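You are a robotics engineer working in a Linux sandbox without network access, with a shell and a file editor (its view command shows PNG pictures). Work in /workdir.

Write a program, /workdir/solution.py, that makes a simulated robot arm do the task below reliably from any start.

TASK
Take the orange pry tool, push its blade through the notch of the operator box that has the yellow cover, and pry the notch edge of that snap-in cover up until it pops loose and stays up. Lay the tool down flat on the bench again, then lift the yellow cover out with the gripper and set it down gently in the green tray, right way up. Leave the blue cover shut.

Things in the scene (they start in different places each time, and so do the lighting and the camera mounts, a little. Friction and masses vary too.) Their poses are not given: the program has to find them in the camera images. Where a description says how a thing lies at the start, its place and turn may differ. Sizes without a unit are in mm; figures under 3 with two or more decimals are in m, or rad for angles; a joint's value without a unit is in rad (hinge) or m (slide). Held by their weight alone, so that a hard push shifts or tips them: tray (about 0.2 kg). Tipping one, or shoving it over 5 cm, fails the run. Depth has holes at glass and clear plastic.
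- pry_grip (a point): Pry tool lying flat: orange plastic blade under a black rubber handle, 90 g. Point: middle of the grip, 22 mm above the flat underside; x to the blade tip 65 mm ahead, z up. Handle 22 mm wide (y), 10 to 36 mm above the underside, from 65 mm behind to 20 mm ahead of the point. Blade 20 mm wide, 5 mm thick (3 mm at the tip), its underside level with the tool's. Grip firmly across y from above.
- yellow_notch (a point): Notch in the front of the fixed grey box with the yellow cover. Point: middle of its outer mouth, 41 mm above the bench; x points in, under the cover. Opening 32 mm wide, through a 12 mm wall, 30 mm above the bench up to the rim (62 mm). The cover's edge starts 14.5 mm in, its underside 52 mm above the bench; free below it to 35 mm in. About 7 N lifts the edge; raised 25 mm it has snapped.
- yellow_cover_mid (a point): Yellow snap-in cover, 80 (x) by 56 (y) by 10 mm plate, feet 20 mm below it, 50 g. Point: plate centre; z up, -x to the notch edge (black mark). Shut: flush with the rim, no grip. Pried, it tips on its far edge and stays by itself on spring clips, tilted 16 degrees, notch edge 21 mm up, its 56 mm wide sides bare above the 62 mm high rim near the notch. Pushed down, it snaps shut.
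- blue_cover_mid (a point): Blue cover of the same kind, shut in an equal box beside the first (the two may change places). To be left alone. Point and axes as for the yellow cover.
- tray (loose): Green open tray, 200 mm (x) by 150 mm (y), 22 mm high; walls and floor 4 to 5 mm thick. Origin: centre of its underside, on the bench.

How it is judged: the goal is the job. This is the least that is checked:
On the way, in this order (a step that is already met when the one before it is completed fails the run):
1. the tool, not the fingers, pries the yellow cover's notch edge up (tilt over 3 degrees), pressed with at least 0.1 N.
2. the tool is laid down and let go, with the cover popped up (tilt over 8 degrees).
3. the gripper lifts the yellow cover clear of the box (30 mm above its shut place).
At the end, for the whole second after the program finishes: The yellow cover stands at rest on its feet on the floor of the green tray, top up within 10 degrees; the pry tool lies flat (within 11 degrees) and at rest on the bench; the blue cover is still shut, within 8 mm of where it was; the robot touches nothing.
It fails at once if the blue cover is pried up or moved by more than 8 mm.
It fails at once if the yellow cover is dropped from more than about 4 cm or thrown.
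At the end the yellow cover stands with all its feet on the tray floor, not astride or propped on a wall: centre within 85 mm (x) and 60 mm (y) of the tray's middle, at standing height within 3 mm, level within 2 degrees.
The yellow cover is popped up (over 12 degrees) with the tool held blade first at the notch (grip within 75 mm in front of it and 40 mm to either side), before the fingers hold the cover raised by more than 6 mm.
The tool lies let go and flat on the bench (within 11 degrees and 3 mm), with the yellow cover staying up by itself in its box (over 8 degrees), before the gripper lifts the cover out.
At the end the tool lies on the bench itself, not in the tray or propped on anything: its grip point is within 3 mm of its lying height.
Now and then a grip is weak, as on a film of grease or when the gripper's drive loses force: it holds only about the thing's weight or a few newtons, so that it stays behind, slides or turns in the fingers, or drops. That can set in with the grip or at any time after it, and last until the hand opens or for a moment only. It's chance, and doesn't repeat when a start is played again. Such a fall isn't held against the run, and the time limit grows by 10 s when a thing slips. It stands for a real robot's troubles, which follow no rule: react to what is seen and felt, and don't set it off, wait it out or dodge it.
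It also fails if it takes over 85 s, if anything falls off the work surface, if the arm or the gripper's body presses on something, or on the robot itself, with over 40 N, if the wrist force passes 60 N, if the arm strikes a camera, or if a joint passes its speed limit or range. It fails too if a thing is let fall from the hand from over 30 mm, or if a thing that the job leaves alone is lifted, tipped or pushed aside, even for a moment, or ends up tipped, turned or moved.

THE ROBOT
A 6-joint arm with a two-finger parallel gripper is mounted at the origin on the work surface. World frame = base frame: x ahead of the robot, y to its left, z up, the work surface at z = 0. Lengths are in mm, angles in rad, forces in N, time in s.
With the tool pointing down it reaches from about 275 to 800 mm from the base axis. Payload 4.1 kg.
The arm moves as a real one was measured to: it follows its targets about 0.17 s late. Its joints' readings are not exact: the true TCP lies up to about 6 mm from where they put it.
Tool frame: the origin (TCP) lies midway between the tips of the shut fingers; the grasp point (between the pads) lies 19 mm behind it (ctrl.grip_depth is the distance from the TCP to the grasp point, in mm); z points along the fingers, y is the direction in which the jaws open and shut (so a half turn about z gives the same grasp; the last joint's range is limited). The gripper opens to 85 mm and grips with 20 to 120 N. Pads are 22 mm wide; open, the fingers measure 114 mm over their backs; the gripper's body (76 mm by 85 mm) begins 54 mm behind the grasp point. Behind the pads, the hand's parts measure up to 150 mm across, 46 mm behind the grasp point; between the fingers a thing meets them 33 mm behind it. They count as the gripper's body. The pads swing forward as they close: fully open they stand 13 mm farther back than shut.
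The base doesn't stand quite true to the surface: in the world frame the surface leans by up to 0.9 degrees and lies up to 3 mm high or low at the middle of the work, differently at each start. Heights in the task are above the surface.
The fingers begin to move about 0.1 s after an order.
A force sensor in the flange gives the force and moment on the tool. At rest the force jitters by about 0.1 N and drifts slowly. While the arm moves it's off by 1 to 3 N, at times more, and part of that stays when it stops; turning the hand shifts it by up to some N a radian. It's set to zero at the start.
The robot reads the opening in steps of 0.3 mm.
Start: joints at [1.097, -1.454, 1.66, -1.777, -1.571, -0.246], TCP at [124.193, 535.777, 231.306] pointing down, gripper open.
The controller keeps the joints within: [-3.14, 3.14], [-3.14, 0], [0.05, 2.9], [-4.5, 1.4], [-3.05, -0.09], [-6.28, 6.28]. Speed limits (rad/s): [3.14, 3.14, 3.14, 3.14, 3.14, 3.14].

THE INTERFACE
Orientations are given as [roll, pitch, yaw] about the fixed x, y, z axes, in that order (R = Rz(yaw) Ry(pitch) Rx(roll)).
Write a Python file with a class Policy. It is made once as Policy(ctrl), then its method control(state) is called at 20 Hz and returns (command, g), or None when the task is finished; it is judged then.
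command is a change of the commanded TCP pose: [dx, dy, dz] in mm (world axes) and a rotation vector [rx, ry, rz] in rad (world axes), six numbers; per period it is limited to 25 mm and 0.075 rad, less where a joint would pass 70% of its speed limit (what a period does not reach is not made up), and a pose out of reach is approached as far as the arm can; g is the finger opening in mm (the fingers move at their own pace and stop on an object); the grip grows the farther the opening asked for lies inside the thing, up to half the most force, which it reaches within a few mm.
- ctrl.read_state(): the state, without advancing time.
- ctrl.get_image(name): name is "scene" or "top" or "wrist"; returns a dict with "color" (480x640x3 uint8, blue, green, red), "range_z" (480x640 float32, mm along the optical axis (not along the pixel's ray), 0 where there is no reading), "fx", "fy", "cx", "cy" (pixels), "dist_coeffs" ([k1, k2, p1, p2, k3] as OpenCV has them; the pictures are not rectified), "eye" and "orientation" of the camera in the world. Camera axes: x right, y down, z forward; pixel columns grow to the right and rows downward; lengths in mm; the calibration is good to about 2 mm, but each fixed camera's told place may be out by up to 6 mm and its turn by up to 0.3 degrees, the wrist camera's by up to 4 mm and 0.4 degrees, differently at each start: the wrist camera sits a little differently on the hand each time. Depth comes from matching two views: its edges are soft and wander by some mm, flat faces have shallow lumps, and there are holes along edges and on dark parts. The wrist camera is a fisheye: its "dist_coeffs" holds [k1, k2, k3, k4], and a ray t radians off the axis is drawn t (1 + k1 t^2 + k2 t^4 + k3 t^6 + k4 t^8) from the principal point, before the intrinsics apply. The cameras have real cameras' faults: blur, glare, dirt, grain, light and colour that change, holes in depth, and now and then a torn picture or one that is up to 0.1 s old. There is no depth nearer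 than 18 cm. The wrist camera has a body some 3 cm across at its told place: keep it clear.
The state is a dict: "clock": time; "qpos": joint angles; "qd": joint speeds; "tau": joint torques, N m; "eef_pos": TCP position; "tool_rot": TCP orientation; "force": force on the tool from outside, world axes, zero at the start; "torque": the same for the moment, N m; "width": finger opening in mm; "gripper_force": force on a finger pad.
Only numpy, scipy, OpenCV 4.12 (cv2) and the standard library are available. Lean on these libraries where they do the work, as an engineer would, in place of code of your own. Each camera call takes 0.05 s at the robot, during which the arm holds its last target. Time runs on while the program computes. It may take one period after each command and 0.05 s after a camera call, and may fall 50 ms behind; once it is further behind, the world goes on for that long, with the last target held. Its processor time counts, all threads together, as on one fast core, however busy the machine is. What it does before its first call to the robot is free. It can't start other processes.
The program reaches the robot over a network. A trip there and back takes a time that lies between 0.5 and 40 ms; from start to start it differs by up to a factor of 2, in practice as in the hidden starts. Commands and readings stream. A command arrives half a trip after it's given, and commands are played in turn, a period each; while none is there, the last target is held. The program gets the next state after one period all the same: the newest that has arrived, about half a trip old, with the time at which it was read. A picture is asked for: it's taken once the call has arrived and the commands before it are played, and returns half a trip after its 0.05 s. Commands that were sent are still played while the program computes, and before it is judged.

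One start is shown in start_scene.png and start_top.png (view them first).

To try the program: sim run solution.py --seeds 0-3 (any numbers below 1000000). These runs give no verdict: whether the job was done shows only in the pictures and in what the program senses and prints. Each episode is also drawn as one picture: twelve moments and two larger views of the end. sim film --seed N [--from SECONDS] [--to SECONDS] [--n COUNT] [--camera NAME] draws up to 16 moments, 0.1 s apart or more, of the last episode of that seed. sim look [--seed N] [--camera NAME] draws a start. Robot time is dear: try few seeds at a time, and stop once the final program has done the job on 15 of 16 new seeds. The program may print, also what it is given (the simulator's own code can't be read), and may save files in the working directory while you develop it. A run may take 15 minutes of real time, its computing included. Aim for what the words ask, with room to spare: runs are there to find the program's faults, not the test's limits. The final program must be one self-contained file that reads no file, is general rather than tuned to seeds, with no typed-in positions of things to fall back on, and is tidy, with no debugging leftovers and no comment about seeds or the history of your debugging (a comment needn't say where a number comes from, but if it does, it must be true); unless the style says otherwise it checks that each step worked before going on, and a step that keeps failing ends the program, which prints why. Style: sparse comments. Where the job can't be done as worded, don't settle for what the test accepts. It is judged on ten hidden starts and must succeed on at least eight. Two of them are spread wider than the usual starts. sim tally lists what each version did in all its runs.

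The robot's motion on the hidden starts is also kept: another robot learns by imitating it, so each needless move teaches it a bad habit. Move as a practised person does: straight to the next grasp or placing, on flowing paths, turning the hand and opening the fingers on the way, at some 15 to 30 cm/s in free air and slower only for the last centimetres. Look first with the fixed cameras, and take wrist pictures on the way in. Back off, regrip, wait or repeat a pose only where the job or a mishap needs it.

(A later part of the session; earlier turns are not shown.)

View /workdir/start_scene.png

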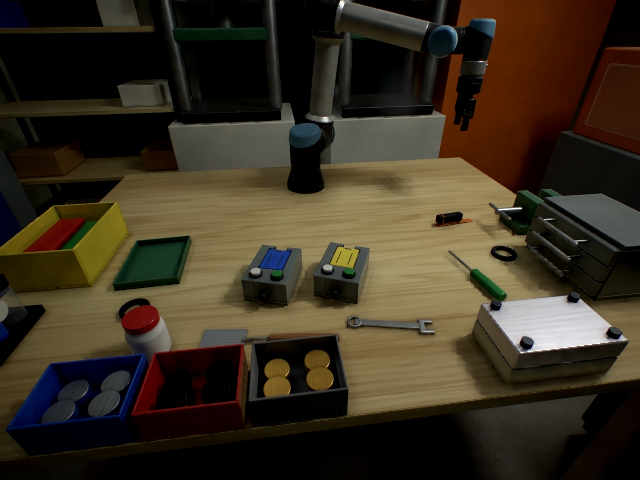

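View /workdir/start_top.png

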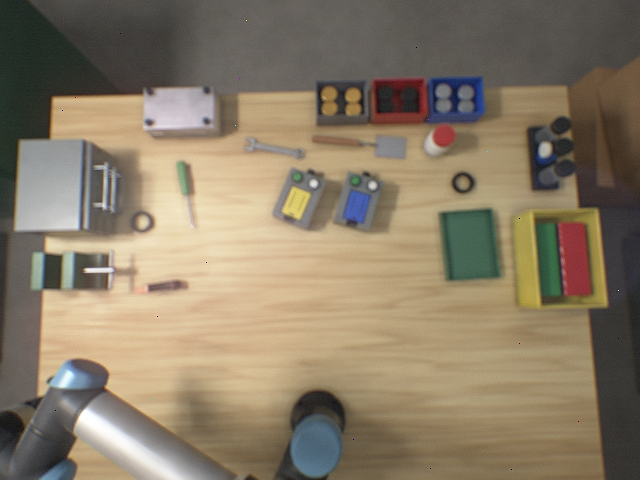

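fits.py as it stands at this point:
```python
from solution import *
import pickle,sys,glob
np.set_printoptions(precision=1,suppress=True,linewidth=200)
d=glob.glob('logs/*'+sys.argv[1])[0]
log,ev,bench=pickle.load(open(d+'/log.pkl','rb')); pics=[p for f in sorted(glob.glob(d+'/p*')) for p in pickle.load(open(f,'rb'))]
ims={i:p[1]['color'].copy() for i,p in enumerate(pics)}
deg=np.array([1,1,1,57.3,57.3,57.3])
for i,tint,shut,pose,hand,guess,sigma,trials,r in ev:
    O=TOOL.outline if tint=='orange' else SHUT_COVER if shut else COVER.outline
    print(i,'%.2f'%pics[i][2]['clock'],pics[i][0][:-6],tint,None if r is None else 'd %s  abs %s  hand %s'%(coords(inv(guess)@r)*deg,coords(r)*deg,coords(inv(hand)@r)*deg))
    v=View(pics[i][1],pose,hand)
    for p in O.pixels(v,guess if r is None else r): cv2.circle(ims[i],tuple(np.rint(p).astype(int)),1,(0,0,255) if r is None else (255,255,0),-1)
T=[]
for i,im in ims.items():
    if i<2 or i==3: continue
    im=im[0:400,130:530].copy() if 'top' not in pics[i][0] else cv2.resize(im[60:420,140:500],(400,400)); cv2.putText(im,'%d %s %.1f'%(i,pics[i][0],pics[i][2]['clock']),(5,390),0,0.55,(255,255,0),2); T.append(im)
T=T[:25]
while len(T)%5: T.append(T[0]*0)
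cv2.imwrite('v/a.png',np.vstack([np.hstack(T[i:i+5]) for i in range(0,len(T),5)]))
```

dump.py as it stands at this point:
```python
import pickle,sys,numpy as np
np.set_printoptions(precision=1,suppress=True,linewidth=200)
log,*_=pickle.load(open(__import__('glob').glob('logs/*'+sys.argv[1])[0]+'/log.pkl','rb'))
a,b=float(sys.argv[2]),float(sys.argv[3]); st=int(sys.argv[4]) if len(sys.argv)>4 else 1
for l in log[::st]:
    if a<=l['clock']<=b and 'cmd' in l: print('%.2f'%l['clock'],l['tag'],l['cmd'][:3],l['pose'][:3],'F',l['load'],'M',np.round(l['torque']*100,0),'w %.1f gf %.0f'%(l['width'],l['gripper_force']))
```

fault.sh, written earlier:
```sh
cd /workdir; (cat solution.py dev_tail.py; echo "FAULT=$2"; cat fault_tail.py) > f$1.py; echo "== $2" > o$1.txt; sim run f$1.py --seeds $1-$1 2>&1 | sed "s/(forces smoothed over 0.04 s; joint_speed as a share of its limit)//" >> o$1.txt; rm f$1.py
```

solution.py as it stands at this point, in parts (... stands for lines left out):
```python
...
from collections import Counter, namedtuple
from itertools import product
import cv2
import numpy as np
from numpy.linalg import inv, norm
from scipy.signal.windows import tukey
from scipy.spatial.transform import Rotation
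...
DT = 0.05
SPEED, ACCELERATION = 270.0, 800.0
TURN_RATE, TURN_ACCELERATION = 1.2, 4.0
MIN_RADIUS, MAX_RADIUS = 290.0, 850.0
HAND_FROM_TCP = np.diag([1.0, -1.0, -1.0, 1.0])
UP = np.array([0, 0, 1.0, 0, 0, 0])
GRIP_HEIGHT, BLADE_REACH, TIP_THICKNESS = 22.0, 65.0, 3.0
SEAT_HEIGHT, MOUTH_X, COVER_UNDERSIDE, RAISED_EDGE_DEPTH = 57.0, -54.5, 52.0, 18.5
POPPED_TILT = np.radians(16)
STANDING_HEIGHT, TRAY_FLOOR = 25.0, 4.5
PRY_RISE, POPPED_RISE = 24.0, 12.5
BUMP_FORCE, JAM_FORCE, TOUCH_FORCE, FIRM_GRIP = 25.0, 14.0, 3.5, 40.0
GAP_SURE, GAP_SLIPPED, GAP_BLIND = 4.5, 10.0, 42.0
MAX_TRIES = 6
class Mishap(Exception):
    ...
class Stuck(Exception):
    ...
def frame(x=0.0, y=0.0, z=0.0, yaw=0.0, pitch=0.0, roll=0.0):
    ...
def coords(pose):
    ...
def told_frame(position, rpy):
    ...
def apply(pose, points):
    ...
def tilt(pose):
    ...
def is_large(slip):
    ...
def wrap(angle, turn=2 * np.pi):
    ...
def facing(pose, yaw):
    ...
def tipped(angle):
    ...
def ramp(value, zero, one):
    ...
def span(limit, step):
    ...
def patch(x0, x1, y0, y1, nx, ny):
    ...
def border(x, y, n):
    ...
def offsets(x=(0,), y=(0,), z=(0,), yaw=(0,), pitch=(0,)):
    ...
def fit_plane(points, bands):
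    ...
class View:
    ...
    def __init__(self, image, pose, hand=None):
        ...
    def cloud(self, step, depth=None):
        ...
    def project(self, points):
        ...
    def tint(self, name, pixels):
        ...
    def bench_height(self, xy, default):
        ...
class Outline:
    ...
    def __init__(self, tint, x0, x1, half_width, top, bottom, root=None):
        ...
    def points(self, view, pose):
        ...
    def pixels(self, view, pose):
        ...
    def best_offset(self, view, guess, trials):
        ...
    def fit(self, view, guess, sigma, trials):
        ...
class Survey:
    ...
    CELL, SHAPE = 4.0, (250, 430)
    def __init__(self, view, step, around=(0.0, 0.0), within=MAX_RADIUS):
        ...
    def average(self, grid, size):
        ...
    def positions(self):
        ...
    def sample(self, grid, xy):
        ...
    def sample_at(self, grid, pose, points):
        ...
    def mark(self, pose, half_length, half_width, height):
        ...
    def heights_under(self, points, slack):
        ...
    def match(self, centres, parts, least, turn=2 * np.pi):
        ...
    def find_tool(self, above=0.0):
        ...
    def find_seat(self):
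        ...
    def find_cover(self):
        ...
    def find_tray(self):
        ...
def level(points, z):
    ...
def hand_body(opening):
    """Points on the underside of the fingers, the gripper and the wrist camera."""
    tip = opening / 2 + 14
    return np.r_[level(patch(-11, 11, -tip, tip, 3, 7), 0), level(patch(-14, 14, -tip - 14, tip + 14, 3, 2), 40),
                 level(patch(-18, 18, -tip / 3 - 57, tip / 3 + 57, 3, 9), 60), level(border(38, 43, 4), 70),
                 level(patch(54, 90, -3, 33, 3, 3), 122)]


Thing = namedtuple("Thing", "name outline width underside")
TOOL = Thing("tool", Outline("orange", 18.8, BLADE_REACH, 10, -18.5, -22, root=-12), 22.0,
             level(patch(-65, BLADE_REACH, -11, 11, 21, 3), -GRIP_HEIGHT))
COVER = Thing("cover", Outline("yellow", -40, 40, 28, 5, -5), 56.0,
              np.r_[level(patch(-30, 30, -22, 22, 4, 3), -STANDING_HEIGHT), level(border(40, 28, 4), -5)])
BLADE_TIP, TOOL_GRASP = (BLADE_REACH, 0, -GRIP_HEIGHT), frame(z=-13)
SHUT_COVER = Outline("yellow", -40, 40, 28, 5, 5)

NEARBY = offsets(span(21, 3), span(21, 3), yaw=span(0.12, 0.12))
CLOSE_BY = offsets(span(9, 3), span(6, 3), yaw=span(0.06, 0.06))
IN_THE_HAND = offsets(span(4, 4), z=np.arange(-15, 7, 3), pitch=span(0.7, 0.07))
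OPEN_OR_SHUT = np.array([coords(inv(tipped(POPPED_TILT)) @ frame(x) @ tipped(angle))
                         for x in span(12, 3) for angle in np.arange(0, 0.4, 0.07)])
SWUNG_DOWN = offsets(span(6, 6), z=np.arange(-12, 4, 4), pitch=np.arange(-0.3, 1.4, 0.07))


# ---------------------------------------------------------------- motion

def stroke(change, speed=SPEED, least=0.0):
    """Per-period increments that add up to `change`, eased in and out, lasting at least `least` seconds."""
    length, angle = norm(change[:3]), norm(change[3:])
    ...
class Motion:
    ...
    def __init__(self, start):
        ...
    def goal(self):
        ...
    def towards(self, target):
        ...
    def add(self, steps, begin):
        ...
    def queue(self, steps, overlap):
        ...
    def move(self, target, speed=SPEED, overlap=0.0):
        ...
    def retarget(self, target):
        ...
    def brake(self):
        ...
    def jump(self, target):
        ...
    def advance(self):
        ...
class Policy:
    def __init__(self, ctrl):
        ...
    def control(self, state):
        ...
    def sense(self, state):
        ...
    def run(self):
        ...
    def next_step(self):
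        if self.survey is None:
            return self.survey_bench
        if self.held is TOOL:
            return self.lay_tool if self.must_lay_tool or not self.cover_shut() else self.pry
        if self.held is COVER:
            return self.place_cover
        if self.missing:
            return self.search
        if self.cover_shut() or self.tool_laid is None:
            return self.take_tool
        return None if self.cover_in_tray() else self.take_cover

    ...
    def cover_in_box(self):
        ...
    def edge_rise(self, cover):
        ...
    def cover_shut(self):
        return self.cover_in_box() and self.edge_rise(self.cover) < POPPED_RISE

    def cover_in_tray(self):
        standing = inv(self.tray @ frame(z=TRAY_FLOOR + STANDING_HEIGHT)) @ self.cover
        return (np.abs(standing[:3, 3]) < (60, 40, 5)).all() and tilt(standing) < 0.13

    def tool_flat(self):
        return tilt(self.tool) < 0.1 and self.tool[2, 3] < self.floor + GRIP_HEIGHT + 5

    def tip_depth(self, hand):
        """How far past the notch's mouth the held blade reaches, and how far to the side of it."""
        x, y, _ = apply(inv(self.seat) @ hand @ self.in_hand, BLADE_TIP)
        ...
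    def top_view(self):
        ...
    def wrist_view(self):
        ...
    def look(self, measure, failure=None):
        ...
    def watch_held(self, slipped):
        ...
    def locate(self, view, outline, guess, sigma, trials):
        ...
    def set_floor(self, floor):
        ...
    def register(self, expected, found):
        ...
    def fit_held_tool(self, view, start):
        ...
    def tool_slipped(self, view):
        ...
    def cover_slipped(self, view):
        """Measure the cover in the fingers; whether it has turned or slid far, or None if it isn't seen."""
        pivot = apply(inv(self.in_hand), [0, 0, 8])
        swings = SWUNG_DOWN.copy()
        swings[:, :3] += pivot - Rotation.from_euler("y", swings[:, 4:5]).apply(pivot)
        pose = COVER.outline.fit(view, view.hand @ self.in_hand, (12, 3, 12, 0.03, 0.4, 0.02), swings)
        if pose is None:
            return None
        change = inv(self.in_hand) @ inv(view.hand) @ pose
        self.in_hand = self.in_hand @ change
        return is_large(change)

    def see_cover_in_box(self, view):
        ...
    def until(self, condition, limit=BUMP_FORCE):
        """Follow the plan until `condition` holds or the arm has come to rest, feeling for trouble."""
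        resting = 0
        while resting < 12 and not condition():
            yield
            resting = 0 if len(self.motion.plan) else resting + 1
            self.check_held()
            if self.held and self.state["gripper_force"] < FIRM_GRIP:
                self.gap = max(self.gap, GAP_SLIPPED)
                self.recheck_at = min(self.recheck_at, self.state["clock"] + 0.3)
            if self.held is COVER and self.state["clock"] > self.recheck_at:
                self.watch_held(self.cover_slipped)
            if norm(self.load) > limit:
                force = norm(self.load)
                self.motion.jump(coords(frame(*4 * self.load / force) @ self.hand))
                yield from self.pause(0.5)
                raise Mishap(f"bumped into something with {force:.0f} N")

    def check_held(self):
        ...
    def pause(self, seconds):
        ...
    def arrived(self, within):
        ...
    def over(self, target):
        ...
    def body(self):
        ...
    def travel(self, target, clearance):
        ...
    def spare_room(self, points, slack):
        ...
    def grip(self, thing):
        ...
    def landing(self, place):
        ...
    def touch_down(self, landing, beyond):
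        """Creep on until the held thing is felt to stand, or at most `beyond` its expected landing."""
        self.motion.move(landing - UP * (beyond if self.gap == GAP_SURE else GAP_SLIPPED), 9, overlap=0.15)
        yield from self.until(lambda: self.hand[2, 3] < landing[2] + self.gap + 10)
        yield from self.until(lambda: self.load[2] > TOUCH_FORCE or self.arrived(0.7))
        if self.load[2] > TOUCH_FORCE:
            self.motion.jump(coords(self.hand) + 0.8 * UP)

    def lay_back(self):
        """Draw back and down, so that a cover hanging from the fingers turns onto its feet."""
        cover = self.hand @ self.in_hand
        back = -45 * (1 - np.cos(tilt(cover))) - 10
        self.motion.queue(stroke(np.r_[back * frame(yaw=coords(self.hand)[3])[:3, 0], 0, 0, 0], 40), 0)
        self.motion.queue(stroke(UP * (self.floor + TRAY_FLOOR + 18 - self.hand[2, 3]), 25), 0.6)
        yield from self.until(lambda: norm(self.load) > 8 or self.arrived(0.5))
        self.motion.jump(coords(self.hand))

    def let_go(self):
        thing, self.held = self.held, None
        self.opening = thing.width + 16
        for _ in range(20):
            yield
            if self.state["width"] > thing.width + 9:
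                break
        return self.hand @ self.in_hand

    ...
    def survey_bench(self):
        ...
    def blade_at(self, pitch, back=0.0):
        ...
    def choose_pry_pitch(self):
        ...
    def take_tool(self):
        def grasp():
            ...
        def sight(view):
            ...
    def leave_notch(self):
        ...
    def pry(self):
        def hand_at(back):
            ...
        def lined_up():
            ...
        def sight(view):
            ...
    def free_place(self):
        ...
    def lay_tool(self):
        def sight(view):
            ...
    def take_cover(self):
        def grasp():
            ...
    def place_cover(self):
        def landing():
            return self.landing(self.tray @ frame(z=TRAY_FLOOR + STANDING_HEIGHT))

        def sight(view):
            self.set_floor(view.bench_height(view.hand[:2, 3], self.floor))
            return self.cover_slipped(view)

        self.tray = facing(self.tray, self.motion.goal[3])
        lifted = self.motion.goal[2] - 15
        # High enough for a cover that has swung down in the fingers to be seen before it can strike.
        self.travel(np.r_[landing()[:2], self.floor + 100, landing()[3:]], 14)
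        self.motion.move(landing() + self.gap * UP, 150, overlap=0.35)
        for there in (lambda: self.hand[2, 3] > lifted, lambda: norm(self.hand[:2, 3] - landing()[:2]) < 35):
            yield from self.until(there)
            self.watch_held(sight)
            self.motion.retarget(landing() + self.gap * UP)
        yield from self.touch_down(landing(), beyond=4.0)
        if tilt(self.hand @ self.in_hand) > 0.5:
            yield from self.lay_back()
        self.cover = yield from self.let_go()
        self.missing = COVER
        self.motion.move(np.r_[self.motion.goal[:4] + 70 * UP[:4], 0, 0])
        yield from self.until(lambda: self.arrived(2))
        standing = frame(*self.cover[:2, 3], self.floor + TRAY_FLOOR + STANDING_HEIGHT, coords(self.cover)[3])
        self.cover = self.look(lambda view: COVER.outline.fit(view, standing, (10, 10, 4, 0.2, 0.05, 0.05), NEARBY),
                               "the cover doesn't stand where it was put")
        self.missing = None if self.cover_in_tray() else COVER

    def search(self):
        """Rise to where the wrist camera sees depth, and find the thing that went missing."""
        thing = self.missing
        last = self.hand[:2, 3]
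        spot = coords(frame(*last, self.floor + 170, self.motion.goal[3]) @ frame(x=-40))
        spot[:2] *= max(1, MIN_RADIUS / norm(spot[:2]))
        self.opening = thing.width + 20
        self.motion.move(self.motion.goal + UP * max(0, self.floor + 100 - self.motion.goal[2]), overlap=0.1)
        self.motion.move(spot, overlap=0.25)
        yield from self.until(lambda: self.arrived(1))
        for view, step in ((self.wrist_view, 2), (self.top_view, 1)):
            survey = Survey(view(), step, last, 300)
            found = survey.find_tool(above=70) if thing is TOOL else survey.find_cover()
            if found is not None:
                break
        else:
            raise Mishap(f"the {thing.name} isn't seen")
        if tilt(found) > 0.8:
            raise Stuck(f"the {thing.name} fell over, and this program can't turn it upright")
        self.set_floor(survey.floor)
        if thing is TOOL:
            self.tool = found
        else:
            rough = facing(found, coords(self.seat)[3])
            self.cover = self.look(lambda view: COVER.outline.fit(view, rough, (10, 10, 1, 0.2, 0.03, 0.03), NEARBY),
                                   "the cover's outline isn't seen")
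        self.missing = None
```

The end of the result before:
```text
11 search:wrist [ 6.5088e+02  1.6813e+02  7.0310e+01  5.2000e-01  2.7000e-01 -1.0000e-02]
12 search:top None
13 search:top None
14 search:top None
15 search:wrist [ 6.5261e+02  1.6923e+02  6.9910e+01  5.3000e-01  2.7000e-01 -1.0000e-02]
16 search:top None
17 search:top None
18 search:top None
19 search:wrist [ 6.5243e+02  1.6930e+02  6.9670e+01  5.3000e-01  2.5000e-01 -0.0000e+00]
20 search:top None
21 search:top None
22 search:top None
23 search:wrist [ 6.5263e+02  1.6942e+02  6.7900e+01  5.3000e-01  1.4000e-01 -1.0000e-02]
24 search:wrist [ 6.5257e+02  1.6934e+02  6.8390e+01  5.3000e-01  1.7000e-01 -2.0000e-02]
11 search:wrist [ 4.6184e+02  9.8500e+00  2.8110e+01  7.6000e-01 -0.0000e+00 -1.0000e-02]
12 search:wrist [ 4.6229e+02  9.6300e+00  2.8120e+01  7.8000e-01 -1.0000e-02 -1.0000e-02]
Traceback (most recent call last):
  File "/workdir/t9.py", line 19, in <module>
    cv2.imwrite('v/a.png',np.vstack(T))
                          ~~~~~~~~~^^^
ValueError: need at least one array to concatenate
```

```bash
cd /workdir && python3 - <<'E'
s=open('solution.py').read()
s=s.replace("""        # High enough for a cover that has swung down in the fingers to be seen before it can strike.
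        self.travel(np.r_[landing()[:2], self.floor + 100, landing()[3:]], 14)
""","""        # The cover is looked at before the way down, for it would strike if it had swung down in the fingers.
        above = landing()
        above[2] = np.clip(self.motion.goal[2], above[2] + self.gap, self.floor + 100)
        self.travel(above, 14)
""")
open('solution.py','w').write(s)
E
rm -r logs/r*; bash fault.sh 19 "('place_cover',0.1,0.6,0.95)" & bash fault.sh 14 "('place_cover',0.1,0.6,1.0)" & wait; cat o19.txt o14.txt
```

```text
== ('place_cover',0.1,0.6,0.95)
seed 19: ran (25.25 s, 0.28 s of it while the program computed)
  peaks : {'wrist_N': 27.96, 'joint_speed': 0.54}
  printed:
    0.0 survey_bench; 0.5 take_tool; 3.6 pry; 4.1 s, pry: the tool slipped out of the fingers
    4.4 search; 5.2 take_tool; 7.1 pry; 12.3 lay_tool; 13.9 take_cover; 16.1 place_cover; FAULT on at 16.2 [484.1 190.4  68.6  -0.   -0.   -0. ]
    17.5 s, place_cover: the cover isn't seen in the hand
    18.0 place_cover; 20.7 s, place_cover: bumped into something with 25 N
    21.0 place_cover; 22.6 s, place_cover: the cover doesn't stand where it was put
    23.1 search; Stopping: the cover fell over, and this program can't turn it upright
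    tool0 [447. 322.] log /workdir/logs/r1799217140_27783 mount y -2.6
seed 19 drawn, picture: /workdir/pics/film_108_19.png
1 run
== ('place_cover',0.1,0.6,1.0)
seed 14: ran (19.85 s, 0.23 s of it while the program computed)
  peaks : {'wrist_N': 12.55, 'joint_speed': 0.55}
  printed:
    0.0 survey_bench; 0.5 take_tool; 3.8 pry; 7.9 lay_tool; 9.6 take_cover; 11.7 place_cover; FAULT on at 11.8 [ 5.729e+02 -1.940e+02  7.000e+01 -2.000e-01 -0.000e+00 -0.000e+00]
    13.2 s, place_cover: the cover moved in the fingers
    13.5 place_cover; 18.5 end; The cover stands in the tray and the tool lies on the bench.
    tool0 [441. 276.] log /workdir/logs/r1799217141_27786 mount y 0.4
seed 14 drawn, picture: /workdir/pics/film_109_14.png
1 run
```

```bash
cd /workdir && python3 fits.py 27783 | tail -22; python3 dump.py 27783 19.0 22.0; sim film --seed 19 --from 19.3 --to 22.5 --camera wrist
```

View /workdir/v/a.png

```text
10 12.79 lay_tool orange d [ 0.3 -0.   1.7  0.1 -0.9 -0. ]  abs [372.6 193.3  98.3  -1.9  -1.1  -0. ]  hand [-0.4 -0.  14.5 -0.  -0.9 -0. ]
11 13.95 lay_tool orange d [ 0.1 -0.1  0.3 -0.  -0.2 -0. ]  abs [349.2 194.   27.   -2.1  -0.2  -0. ]  hand [-0.5 -0.1 12.7 -0.1 -0.2 -0. ]
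12 15.36 take_cover yellow d [ 0.2  1.3 -0.3  0.3 -0.8  0. ]  abs [503.4 189.8  71.1  -1.8  14.8   0.1]  hand [ 20.8   1.3 -11.8   0.3  14.8   0.1]
13 16.52 place_cover yellow d [-1.1  0.2  1.6 -0.   1.3  0.2]  abs [503.  189.9 110.5  -1.8  16.1   0.3]  hand [18.7  0.2  4.3 -0.  16.1  0.3]
14 17.53 place_cover yellow None
15 17.53 place_cover yellow None
16 17.53 place_cover yellow None
17 18.00 place_cover yellow None
18 18.00 place_cover yellow None
19 18.00 place_cover yellow None
20 19.72 place_cover yellow None
21 19.72 place_cover yellow None
22 19.72 place_cover yellow None
23 20.99 place_cover yellow None
24 20.99 place_cover yellow None
25 20.99 place_cover yellow None
26 20.99 place_cover yellow None
27 20.99 place_cover yellow None
28 20.99 place_cover yellow None
29 22.58 place_cover yellow None
30 22.58 place_cover yellow None
31 22.58 place_cover yellow None
19.02 place_cover [ 449.1 -265.6  111.5] [ 454.3 -208.8  113.5] F [ 1.5 -0.2  0.5] M [-4. 36. -1.] w 54.3 gf 63
19.07 place_cover [ 448.1 -278.7  111.1] [ 453.3 -221.9  113.1] F [ 1.2 -1.9 -0.7] M [-5. 36.  2.] w 54.3 gf 63
19.12 place_cover [ 447.  -291.8  110.6] [ 452.2 -235.   112.6] F [-0.6 -0.5  0.3] M [-5. 36. -1.] w 54.3 gf 63
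19.17 place_cover [ 446.  -304.9  110.1] [ 451.2 -248.1  112.2] F [-0.7  0.  -0.3] M [-6. 38. -0.] w 54.3 gf 63
19.22 place_cover [ 444.9 -318.1  109.7] [ 450.1 -261.2  111.7] F [ 0.6 -0.1 -0.7] M [-4. 38. -0.] w 54.3 gf 63
19.27 place_cover [ 443.9 -331.2  109.2] [ 449.1 -274.3  111.2] F [ 0.9 -0.5  0.1] M [-4. 40.  0.] w 54.3 gf 63
19.32 place_cover [ 442.8 -344.3  108.7] [ 448.  -287.5  110.8] F [-1.1  1.6 -0.8] M [-6. 39. -1.] w 54.3 gf 63
19.37 place_cover [ 441.8 -357.5  108.2] [ 447.  -300.6  110.4] F [-0.8  0.4  1. ] M [-6. 42. -1.] w 54.3 gf 63
19.42 place_cover [ 440.8 -370.6  107.8] [ 445.9 -313.8  109.9] F [ 0.3 -0.3  0.3] M [-5. 42.  1.] w 54.3 gf 63
19.47 place_cover [ 439.7 -383.7  106.1] [ 444.9 -326.9  109.4] F [ 1.  -0.2  0.4] M [-6. 42.  0.] w 54.3 gf 63
19.52 place_cover [ 438.7 -396.3  101.8] [ 443.8 -340.   109. ] F [-0.1 -0.1 -1. ] M [-6. 42.  0.] w 54.3 gf 63
19.57 place_cover [ 437.9 -407.1   94.8] [ 442.8 -353.2  108.4] F [ 0.4 -0.  -0.2] M [-7. 46. -0.] w 54.3 gf 63
19.62 place_cover [ 437.2 -415.2   87. ] [ 441.8 -366.3  107.2] F [-0.7  0.8  2.5] M [-8. 44. -0.] w 54.3 gf 63
19.67 place_cover [ 436.8 -420.4   79.2] [ 440.8 -379.1  104.7] F [-0.9 -0.8 -0.6] M [-13.  43.  -0.] w 54.3 gf 63
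19.72 place_cover [ 436.6 -423.    72.7] [ 439.8 -391.   100.5] F [ 1.6 -1.9  1.2] M [-18.  46.  -1.] w 54.3 gf 63
19.94 place_cover [ 436.5 -423.6   69. ] [ 436.9 -417.5   81.3] F [-0.6 -0.1  0.4] M [-12.  55.  -1.] w 54.3 gf 63
19.99 place_cover [ 436.5 -423.6   67.8] [ 436.9 -419.2   79.6] F [ 0.  -0.5  1.3] M [-8. 46.  0.] w 54.3 gf 63
20.04 place_cover [ 436.5 -423.6   67.5] [ 436.8 -420.8   76.9] F [-0.6 -0.2 -0.5] M [-11.  48.  -1.] w 54.3 gf 63
20.09 place_cover [ 436.5 -423.6   67. ] [ 436.7 -421.9   73.8] F [-0.4 -0.2 -1.8] M [-12.  51.  -1.] w 54.3 gf 63
20.14 place_cover [ 436.5 -423.6   66.6] [ 436.6 -422.6   71.4] F [0.8 0.9 0.3] M [-11.  53.  -2.] w 54.3 gf 63
20.19 place_cover [ 437.  -422.2   74.2] [ 437.  -423.2   70.3] F [-0.2  6.6 24.4] M [176. -69.  40.] w 54.3 gf 66
20.24 place_cover [ 437.  -422.2   74.2] [ 437.5 -423.8   70.2] F [-1.8  8.2 31.9] M [248. -98.  55.] w 54.3 gf 66
20.29 place_cover [ 437.  -422.2   74.2] [ 437.5 -423.8   70.5] F [-0.7  0.9 12.4] M [32. -1.  8.] w 54.3 gf 64
20.34 place_cover [ 437.  -422.2   74.2] [ 437.  -423.2   71.1] F [ 0.2  0.  -1.7] M [-5. 56.  2.] w 54.3 gf 63
20.39 place_cover [ 437.  -422.2   74.2] [ 436.9 -422.6   72. ] F [ 0.   0.3 -0.9] M [-7. 51.  0.] w 54.3 gf 63
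20.44 place_cover [ 437.  -422.2   74.2] [ 436.9 -422.4   72.9] F [ 0.9 -0.4 -0.4] M [-7. 50. -1.] w 54.3 gf 63
20.49 place_cover [ 437.  -422.2   74.2] [ 436.9 -422.3   73.4] F [ 0.8 -0.6 -0.6] M [-7. 49.  1.] w 54.3 gf 63
20.54 place_cover [ 437.  -422.2   74.2] [ 436.9 -422.2   73.7] F [ 0.3 -0.4 -0.7] M [-8. 49.  2.] w 54.3 gf 63
20.59 place_cover [ 437.  -422.2   74.2] [ 437.  -422.2   73.9] F [ 0.2 -0.3 -0.7] M [-8. 48.  2.] w 54.3 gf 63
20.64 place_cover [ 437.  -422.2   74.2] [ 437.  -422.2   74. ] F [ 0.2 -0.4 -0.5] M [-9. 49.  1.] w 54.3 gf 63
20.69 place_cover [ 437.  -422.2   74.2] [ 437.  -422.1   74.1] F [ 0.3 -0.5 -0.3] M [-8. 49.  1.] w 54.3 gf 63
20.74 place_cover [ 437.  -422.2   74.2] [ 437.  -422.1   74.1] F [-0.1 -0.2 -0.1] M [-7. 51.  0.] w 54.3 gf 63
20.79 place_cover [ 437.  -422.2   74.2] [ 436.9 -422.1   74.1] F [ 0.2 -0.4  0.1] M [-8. 49.  1.] w 54.3 gf 63
20.84 place_cover [ 437.  -422.2   74.2] [ 436.9 -422.1   74.1] F [ 0.2 -0.2 -0.4] M [-8. 50.  0.] w 54.3 gf 63
20.89 place_cover [ 437.  -422.2   74.2] [ 437.  -422.1   74.1] F [0.  0.1 0.1] M [-8. 49.  0.] w 54.3 gf 63
20.94 place_cover [ 437.  -422.2   74.2] [ 437.  -422.1   74.1] F [ 0.  -0.2 -0.1] M [-10.  50.   1.] w 54.3 gf 63
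20.99 place_cover [ 436.9 -422.4   73.4] [ 436.9 -422.1   74.1] F [-0.1 -0.1  0.1] M [-9. 51.  2.] w 54.3 gf 63
21.38 place_cover [ 436.8 -422.9   71.3] [ 436.9 -422.1   74.1] F [ 0.2 -0.  -0.1] M [-8. 49.  1.] w 54.3 gf 63
21.43 place_cover [ 436.6 -423.4   68.8] [ 436.9 -422.2   74. ] F [-0.   0.1  0.1] M [-8. 48.  1.] w 54.3 gf 63
21.48 place_cover [ 436.5 -423.6   67.6] [ 436.9 -422.3   73.6] F [-0.1 -0.2  0.4] M [-7. 47.  1.] w 54.3 gf 63
21.53 place_cover [ 436.5 -423.6   67.2] [ 436.8 -422.6   72.6] F [-0.4 -0.2  0.4] M [-9. 48. -0.] w 54.3 gf 63
21.58 place_cover [ 436.5 -423.6   66.7] [ 436.7 -422.9   71.1] F [-0.5 -0.3  0.7] M [-9. 49.  1.] w 54.3 gf 63
21.63 place_cover [ 437.1 -423.4   71.2] [ 437.1 -423.4   70.4] F [-1.8  5.3 22.4] M [165. -60.  40.] w 54.3 gf 65
21.68 place_cover [ 437.1 -423.4   71.2] [ 437.5 -423.9   70.2] F [-2.2  7.1 30.6] M [241. -97.  56.] w 54.3 gf 66
21.73 place_cover [ 437.1 -423.4   71.2] [ 437.7 -424.    70.4] F [-1.   4.4 21.9] M [172. -50.  40.] w 54.3 gf 65
21.78 place_cover [ 437.1 -423.4   71.2] [ 437.2 -423.7   70.1] F [ 0.3 -0.9 -1.3] M [-5. 51.  1.] w 59.0 gf 0
21.83 place_cover [ 437.1 -423.4   72. ] [ 437.  -423.4   70.2] F [ 1.  -0.6 -0.9] M [-7. 45.  0.] w 66.1 gf 0
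21.88 place_cover [ 437.1 -423.4   74.9] [ 437.1 -423.4   70.6] F [ 0.8 -0.6 -0.2] M [-7. 45.  1.] w 71.4 gf 0
21.93 place_cover [ 437.1 -423.4   80.7] [ 437.  -423.4   70.9] F [ 0.8 -0.8 -0.2] M [-6. 46. -0.] w 72.1 gf 0
21.98 place_cover [ 437.1 -423.4   89.5] [ 437.  -423.3   71.5] F [ 0.4 -0.9 -0.7] M [-7. 49.  3.] w 72.1 gf 0
picture: /workdir/pics/part_6_19.png
```

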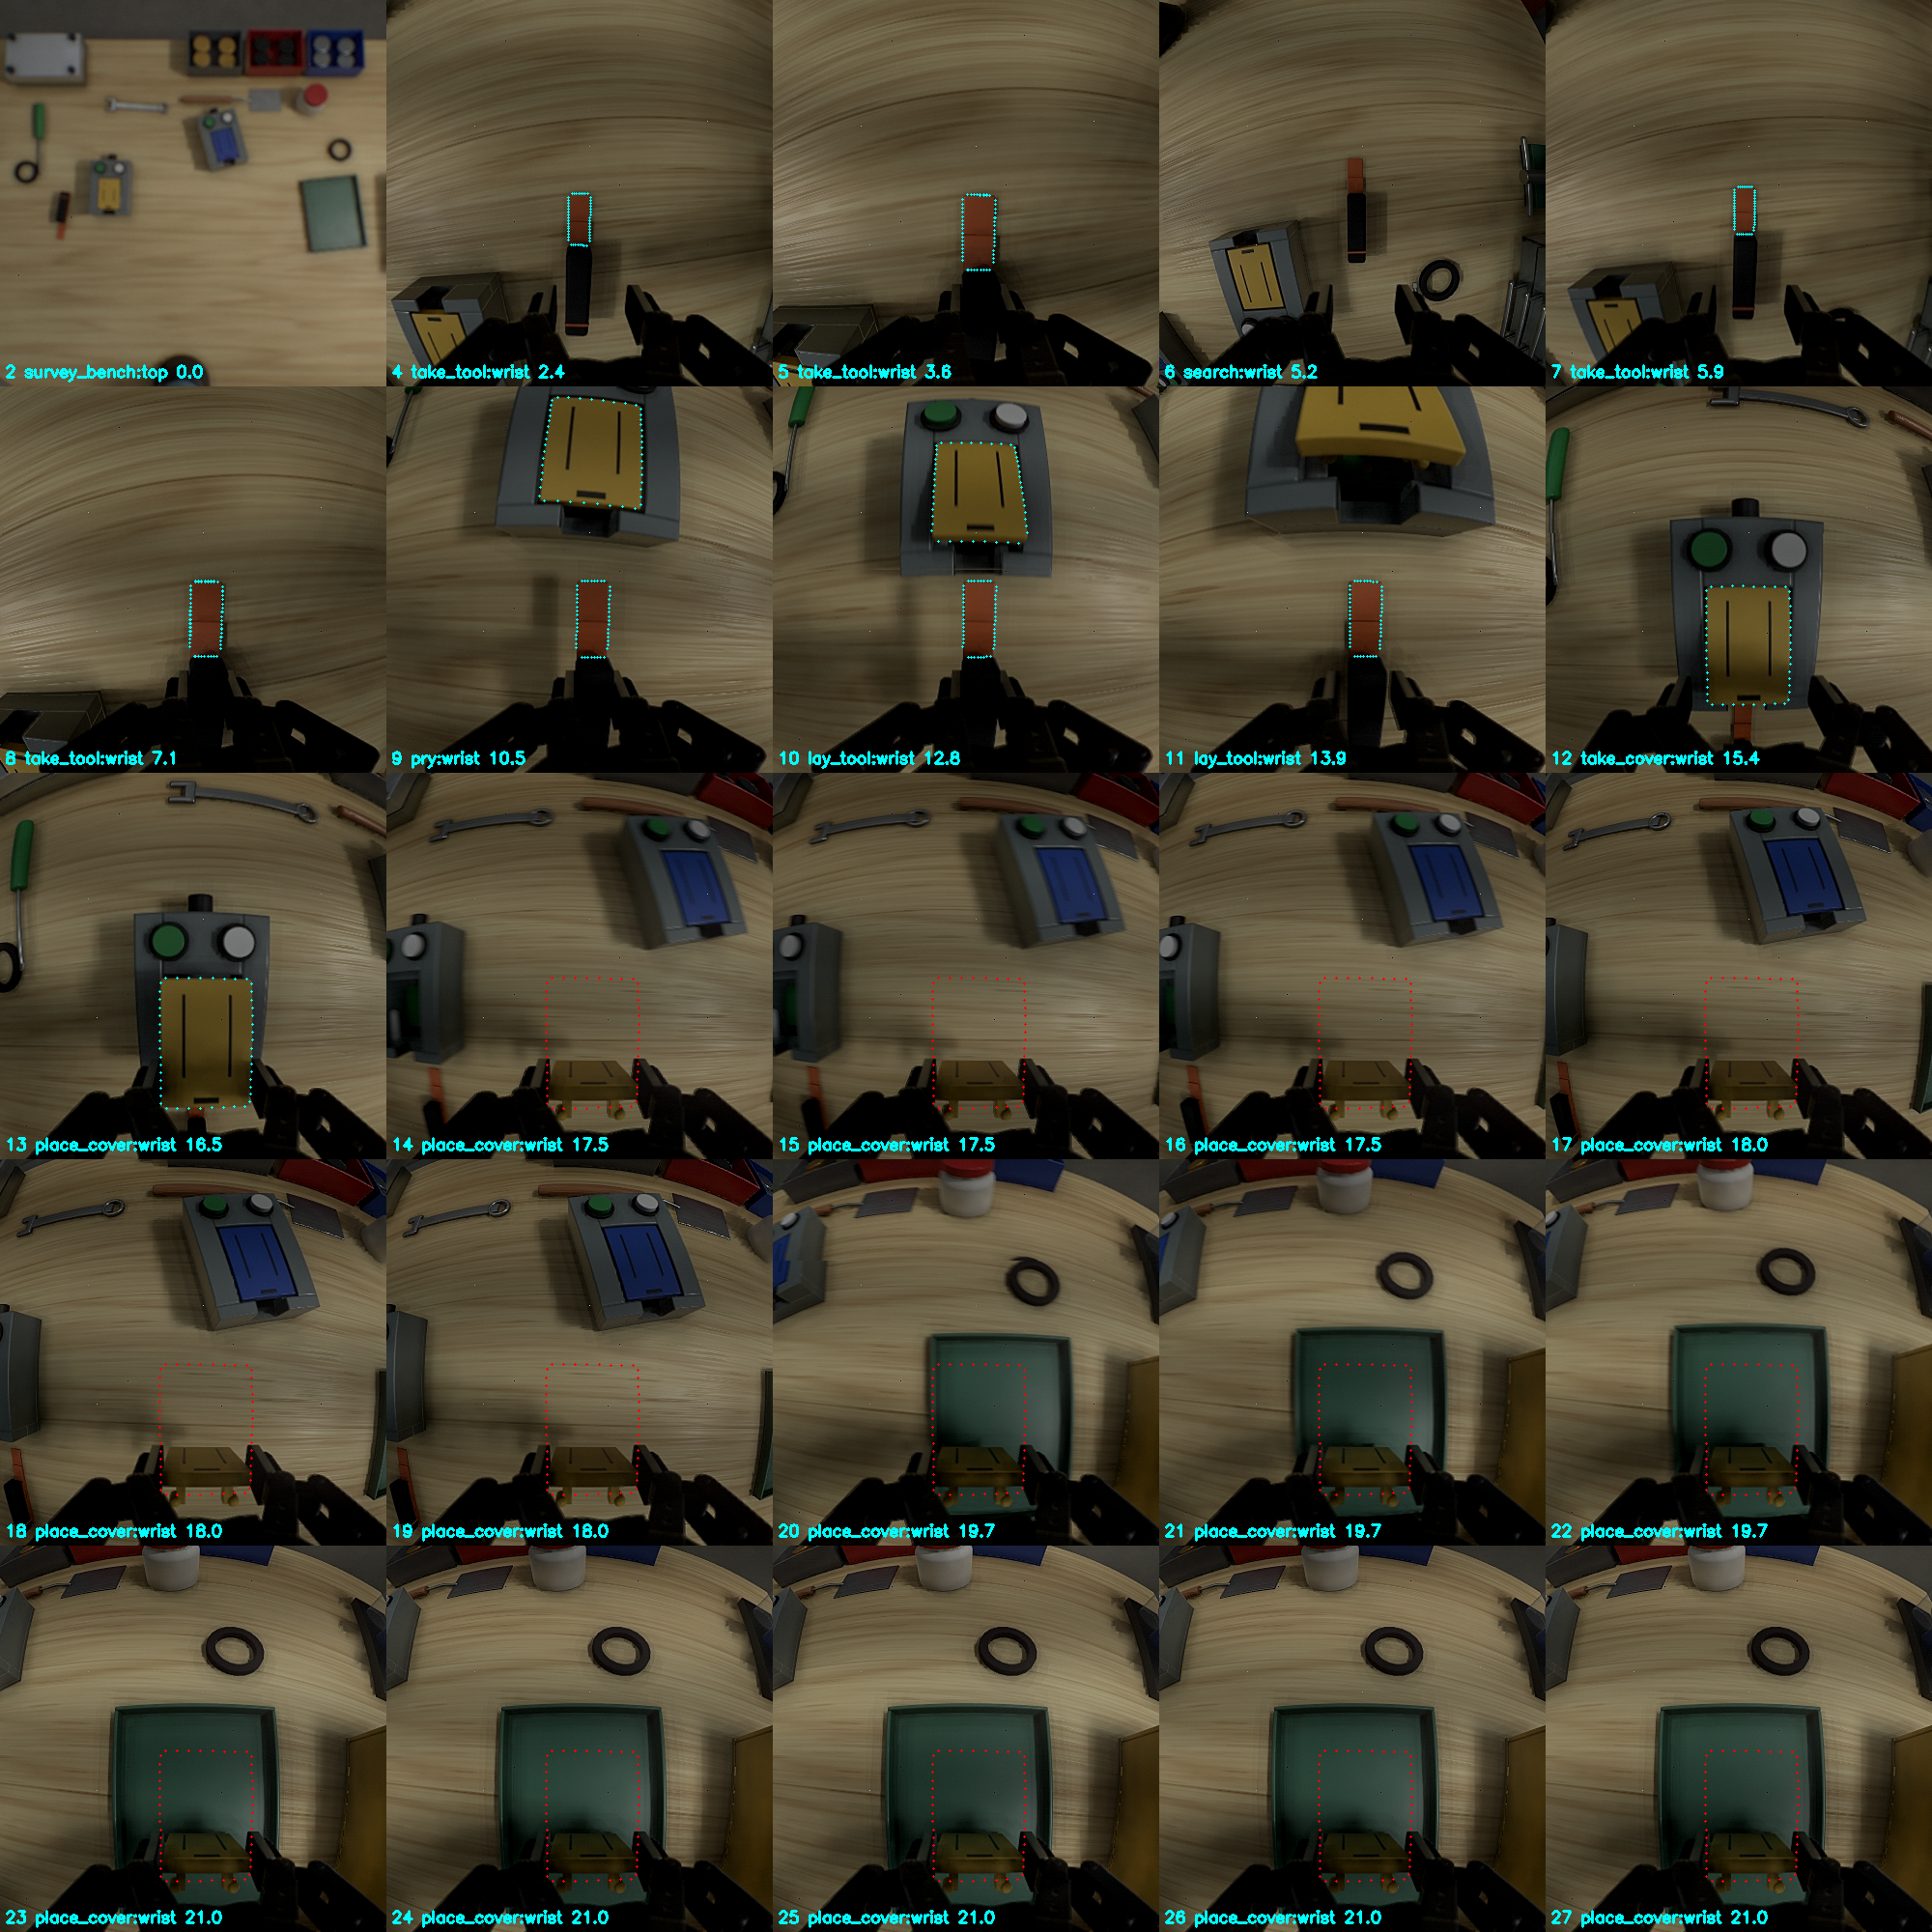

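```bash
cd /workdir && cat > t10.py <<'E'
from solution import *
import pickle,sys,glob
np.set_printoptions(precision=2,suppress=True,linewidth=200)
d=glob.glob('logs/*27783')[0]
log,ev,bench=pickle.load(open(d+'/log.pkl','rb')); pics=[p for f in sorted(glob.glob(d+'/p*')) for p in pickle.load(open(f,'rb'))]
T=[]
for i,tint,shut,pose,hand,guess,sigma,trials,r in ev:
    if i not in (14,17,20,23): continue
    v=View(pics[i][1],pose,hand)
    g=hand@frame(0,0,-20,pitch=1.57)
    tr=offsets(span(12,3),z=span(12,3),pitch=span(0.5,0.07))
    b=COVER.outline.best_offset(v,g,tr)
    r=COVER.outline.fit(v,g,(12,3,12,0.03,0.4,0.02),tr)
    p=g@frame(*b) if r is None else r
    print(i,coords(inv(hand)@g@frame(*b)),None if r is None else coords(inv(hand)@r))
    im=cv2.resize(np.clip(v.color*2.0,0,255).astype(np.uint8),None,fx=4,fy=4)
    for q in COVER.outline.pixels(v,p): cv2.circle(im,tuple(np.rint(q*4+1.5).astype(int)),2,(255,255,0),-1)
    for q in v.project(apply(p,level(patch(-30,30,-18,18,2,2),-25))): cv2.circle(im,tuple(np.rint(q*4+1.5).astype(int)),4,(0,0,255),-1)
    T.append(im[1080:1520,1060:1720])
cv2.imwrite('v/a.png',np.vstack([np.hstack(T[:2]),np.hstack(T[2:])]))
E
python3 t10.py
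```

View /workdir/v/a.png

```text
14 [-12.01  -0.   -11.01  -3.14   1.3   -3.14] [-17.41   0.36 -19.57   3.07   1.33   3.09]
17 [ -9.01   0.   -11.01   0.     1.35   0.  ] None
20 [-12.01  -0.    -8.01   3.14   1.23   3.14] [-17.56   0.62 -19.92   3.08   1.33   3.09]
23 [-12.01  -0.    -8.01   3.14   1.23   3.14] [-18.38   0.35 -21.09   3.1    1.33   3.11]
```

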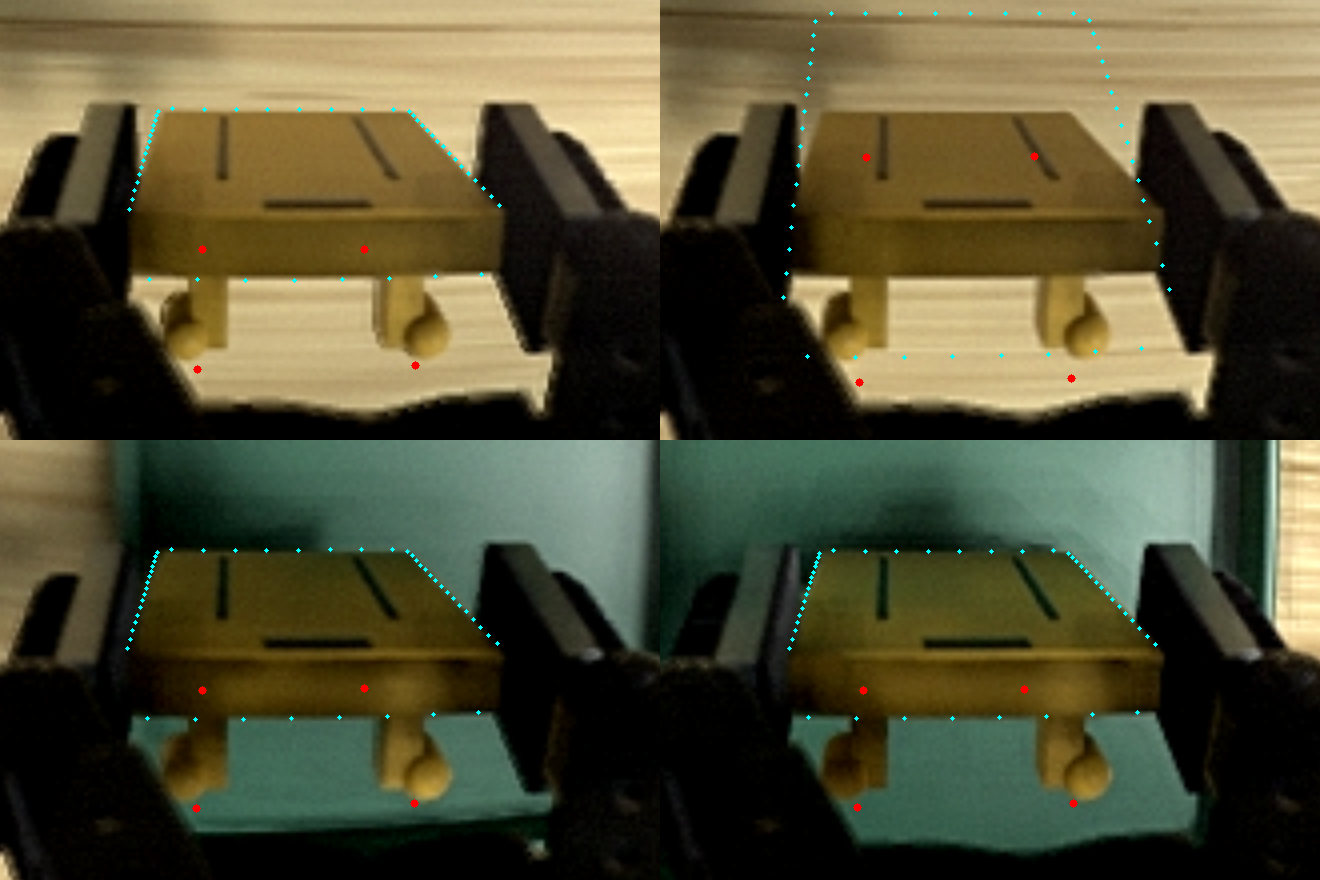

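```bash
cd /workdir && python3 - <<'E'
s=open('solution.py').read()
a=s.index("    def lay_back(self):"); b=s.index("    def let_go(self):")
s=s[:a]+s[b:]
s=s.replace("""        if tilt(self.hand @ self.in_hand) > 0.5:
            yield from self.lay_back()
""","")
s=s.replace("""SWUNG_DOWN = offsets(span(6, 6), z=np.arange(-12, 4, 4), pitch=np.arange(-0.3, 1.4, 0.07))
""","""SWUNG_DOWN = offsets(span(6, 6), z=np.arange(-12, 4, 4), pitch=np.arange(-0.3, 1.2, 0.07))
HANGING, NEAR_HANGING = frame(-8, 0, -20, pitch=1.65), offsets(span(10, 5), z=span(15, 2.5), pitch=span(0.3, 0.1))
""")
s=s.replace("""        pose = COVER.outline.fit(view, view.hand @ self.in_hand, (12, 3, 12, 0.03, 0.4, 0.02), swings)
        if pose is None:
            return None
        change = inv(self.in_hand) @ inv(view.hand) @ pose
        self.in_hand = self.in_hand @ change
        return is_large(change)
""","""        for start, trials in ((self.in_hand, swings), (HANGING, NEAR_HANGING)):
            pose = COVER.outline.fit(view, view.hand @ start, (12, 3, 12, 0.03, 0.4, 0.02), trials)
            if pose is not None:
                change = inv(self.in_hand) @ inv(view.hand) @ pose
                self.in_hand = self.in_hand @ change
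                return is_large(change)
        return None
""")
s=s.replace("""            return self.place_cover
""","""            return self.lay_hanging_cover if self.cover_hangs() else self.place_cover
""")
s=s.replace("""    def tool_flat(self):""","""    def cover_hangs(self):
        return tilt(self.in_hand) > 1.1

    def tool_flat(self):""")
s=s.replace("""            if self.held is COVER and self.state["clock"] > self.recheck_at:""","""            if self.held is COVER and self.state["clock"] > self.recheck_at and not self.cover_hangs():""")
s=s.replace("""    def search(self):""","""    def lay_hanging_cover(self):
        \"\"\"Lean the hand back, then draw it back and down: loose or held fast, the cover comes onto its feet.\"\"\"
        def hand_at(x, height):
            return coords(self.tray @ frame(x, 0, TRAY_FLOOR + height, pitch=max(0.5 - tilt(self.in_hand), -1.2)))

        self.tray = facing(self.tray, self.motion.goal[3])
        self.travel(hand_at(35, 75), 25)
        yield from self.until(lambda: self.arrived(6))
        self.motion.move(hand_at(-35, 32), 20, overlap=0.1)
        yield from self.until(lambda: self.load[2] > 6 or self.arrived(1))
        self.motion.jump(coords(self.hand) + UP)
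        yield from self.let_go()
        self.missing = COVER

    def search(self):""")
open('solution.py','w').write(s)
E
cat > t11.py <<'E'
from solution import *
import pickle,sys,glob,time
np.set_printoptions(precision=2,suppress=True,linewidth=200)
d=glob.glob('logs/*27783')[0]
log,ev,bench=pickle.load(open(d+'/log.pkl','rb')); pics=[p for f in sorted(glob.glob(d+'/p*')) for p in pickle.load(open(f,'rb'))]
for i,tint,shut,pose,hand,guess,sigma,trials,r in ev:
    if not 13<=i<29: continue
    v=View(pics[i][1],pose,hand); t=time.time()
    r=COVER.outline.fit(v,hand@HANGING,(12,3,12,0.03,0.4,0.02),NEAR_HANGING)
    print(i,None if r is None else ((inv(hand)@r)[:3,3],np.degrees(tilt(inv(hand)@r))),time.time()-t)
E
python3 t11.py
```

```text
13 None 0.011458635330200195
14 (array([-17.6 ,   0.32, -19.9 ]), np.float64(103.57410170306525)) 0.010185003280639648
15 (array([-17.52,   0.31, -19.63]), np.float64(103.49861643023951)) 0.009624719619750977
16 (array([-17.75,   0.29, -20.17]), np.float64(103.5906920161531)) 0.006545305252075195
17 (array([-17.82,   0.18, -20.15]), np.float64(103.604941919275)) 0.006584644317626953
18 (array([-17.93,   0.17, -20.35]), np.float64(103.63796616996873)) 0.007241487503051758
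19 (array([-17.68,   0.19, -19.8 ]), np.float64(103.54754779890625)) 0.006833553314208984
20 (array([-17.59,   0.6 , -19.92]), np.float64(103.87979591470442)) 0.0074350833892822266
21 (array([-18.32,   0.56, -21.29]), np.float64(103.68322257555404)) 0.007142782211303711
22 (array([-17.9 ,   0.61, -20.27]), np.float64(103.8831868867198)) 0.007068157196044922
23 (array([-18.39,   0.33, -21.22]), np.float64(103.93068852466652)) 0.008313655853271484
24 (array([-18.24,   0.32, -20.8 ]), np.float64(103.82309302854499)) 0.006962776184082031
25 (array([-18.42,   0.32, -21.38]), np.float64(103.93624416977002)) 0.007096052169799805
26 (array([-18.22,   0.4 , -20.75]), np.float64(103.94315688653869)) 0.006973981857299805
27 (array([-18.25,   0.32, -20.89]), np.float64(103.89688120375114)) 0.007462501525878906
28 (array([-18.38,   0.35, -21.2 ]), np.float64(103.87807062905962)) 0.008461475372314453
```

```bash
cd /workdir && rm -r logs/r*; bash fault.sh 19 "('place_cover',0.1,0.6,0.95)" & bash fault.sh 25 "('place_cover',0.1,0.9,30)" & wait; cat o19.txt o25.txt
```

```text
== ('place_cover',0.1,0.6,0.95)
seed 19: ran (25.41 s, 0.18 s of it while the program computed)
  peaks : {'wrist_N': 14.24, 'joint_speed': 0.54}
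  printed:
    0.0 survey_bench; 0.5 take_tool; 3.6 pry; 7.0 s, pry: the tool moved in the fingers
    7.3 lay_tool; 8.8 take_tool; 9.7 pry; 12.1 lay_tool; 13.8 take_cover; 15.9 place_cover; FAULT on at 16.0 [483.  190.4  68.5  -0.   -0.   -0. ]
    17.4 s, place_cover: the cover moved in the fingers
    17.7 lay_hanging_cover; 22.3 search; 24.0 end; The cover stands in the tray and the tool lies on the bench.
    tool0 [447. 322.] log /workdir/logs/r1799217417_32267 mount y -2.6
seed 19 drawn, picture: /workdir/pics/film_111_19.png
1 run
== ('place_cover',0.1,0.9,30)
seed 25: ran (15.98 s, 0.44 s of it while the program computed)
  peaks : {'wrist_N': 9.22, 'joint_speed': 0.27}
  printed:
    0.0 survey_bench; 0.7 take_tool; 4.0 pry; 8.1 lay_tool; 9.7 take_cover; 11.8 place_cover; FAULT on at 11.9 [ 5.827e+02 -1.621e+02  7.030e+01  2.000e-01 -0.000e+00 -0.000e+00]
    13.5 s, place_cover: the cover slipped out of the fingers
    13.8 search; Stopping: the cover fell over, and this program can't turn it upright
    tool0 [448. 226.] log /workdir/logs/r1799217417_32264 mount y -3.3
seed 25 drawn, picture: /workdir/pics/film_110_25.png
1 run
```

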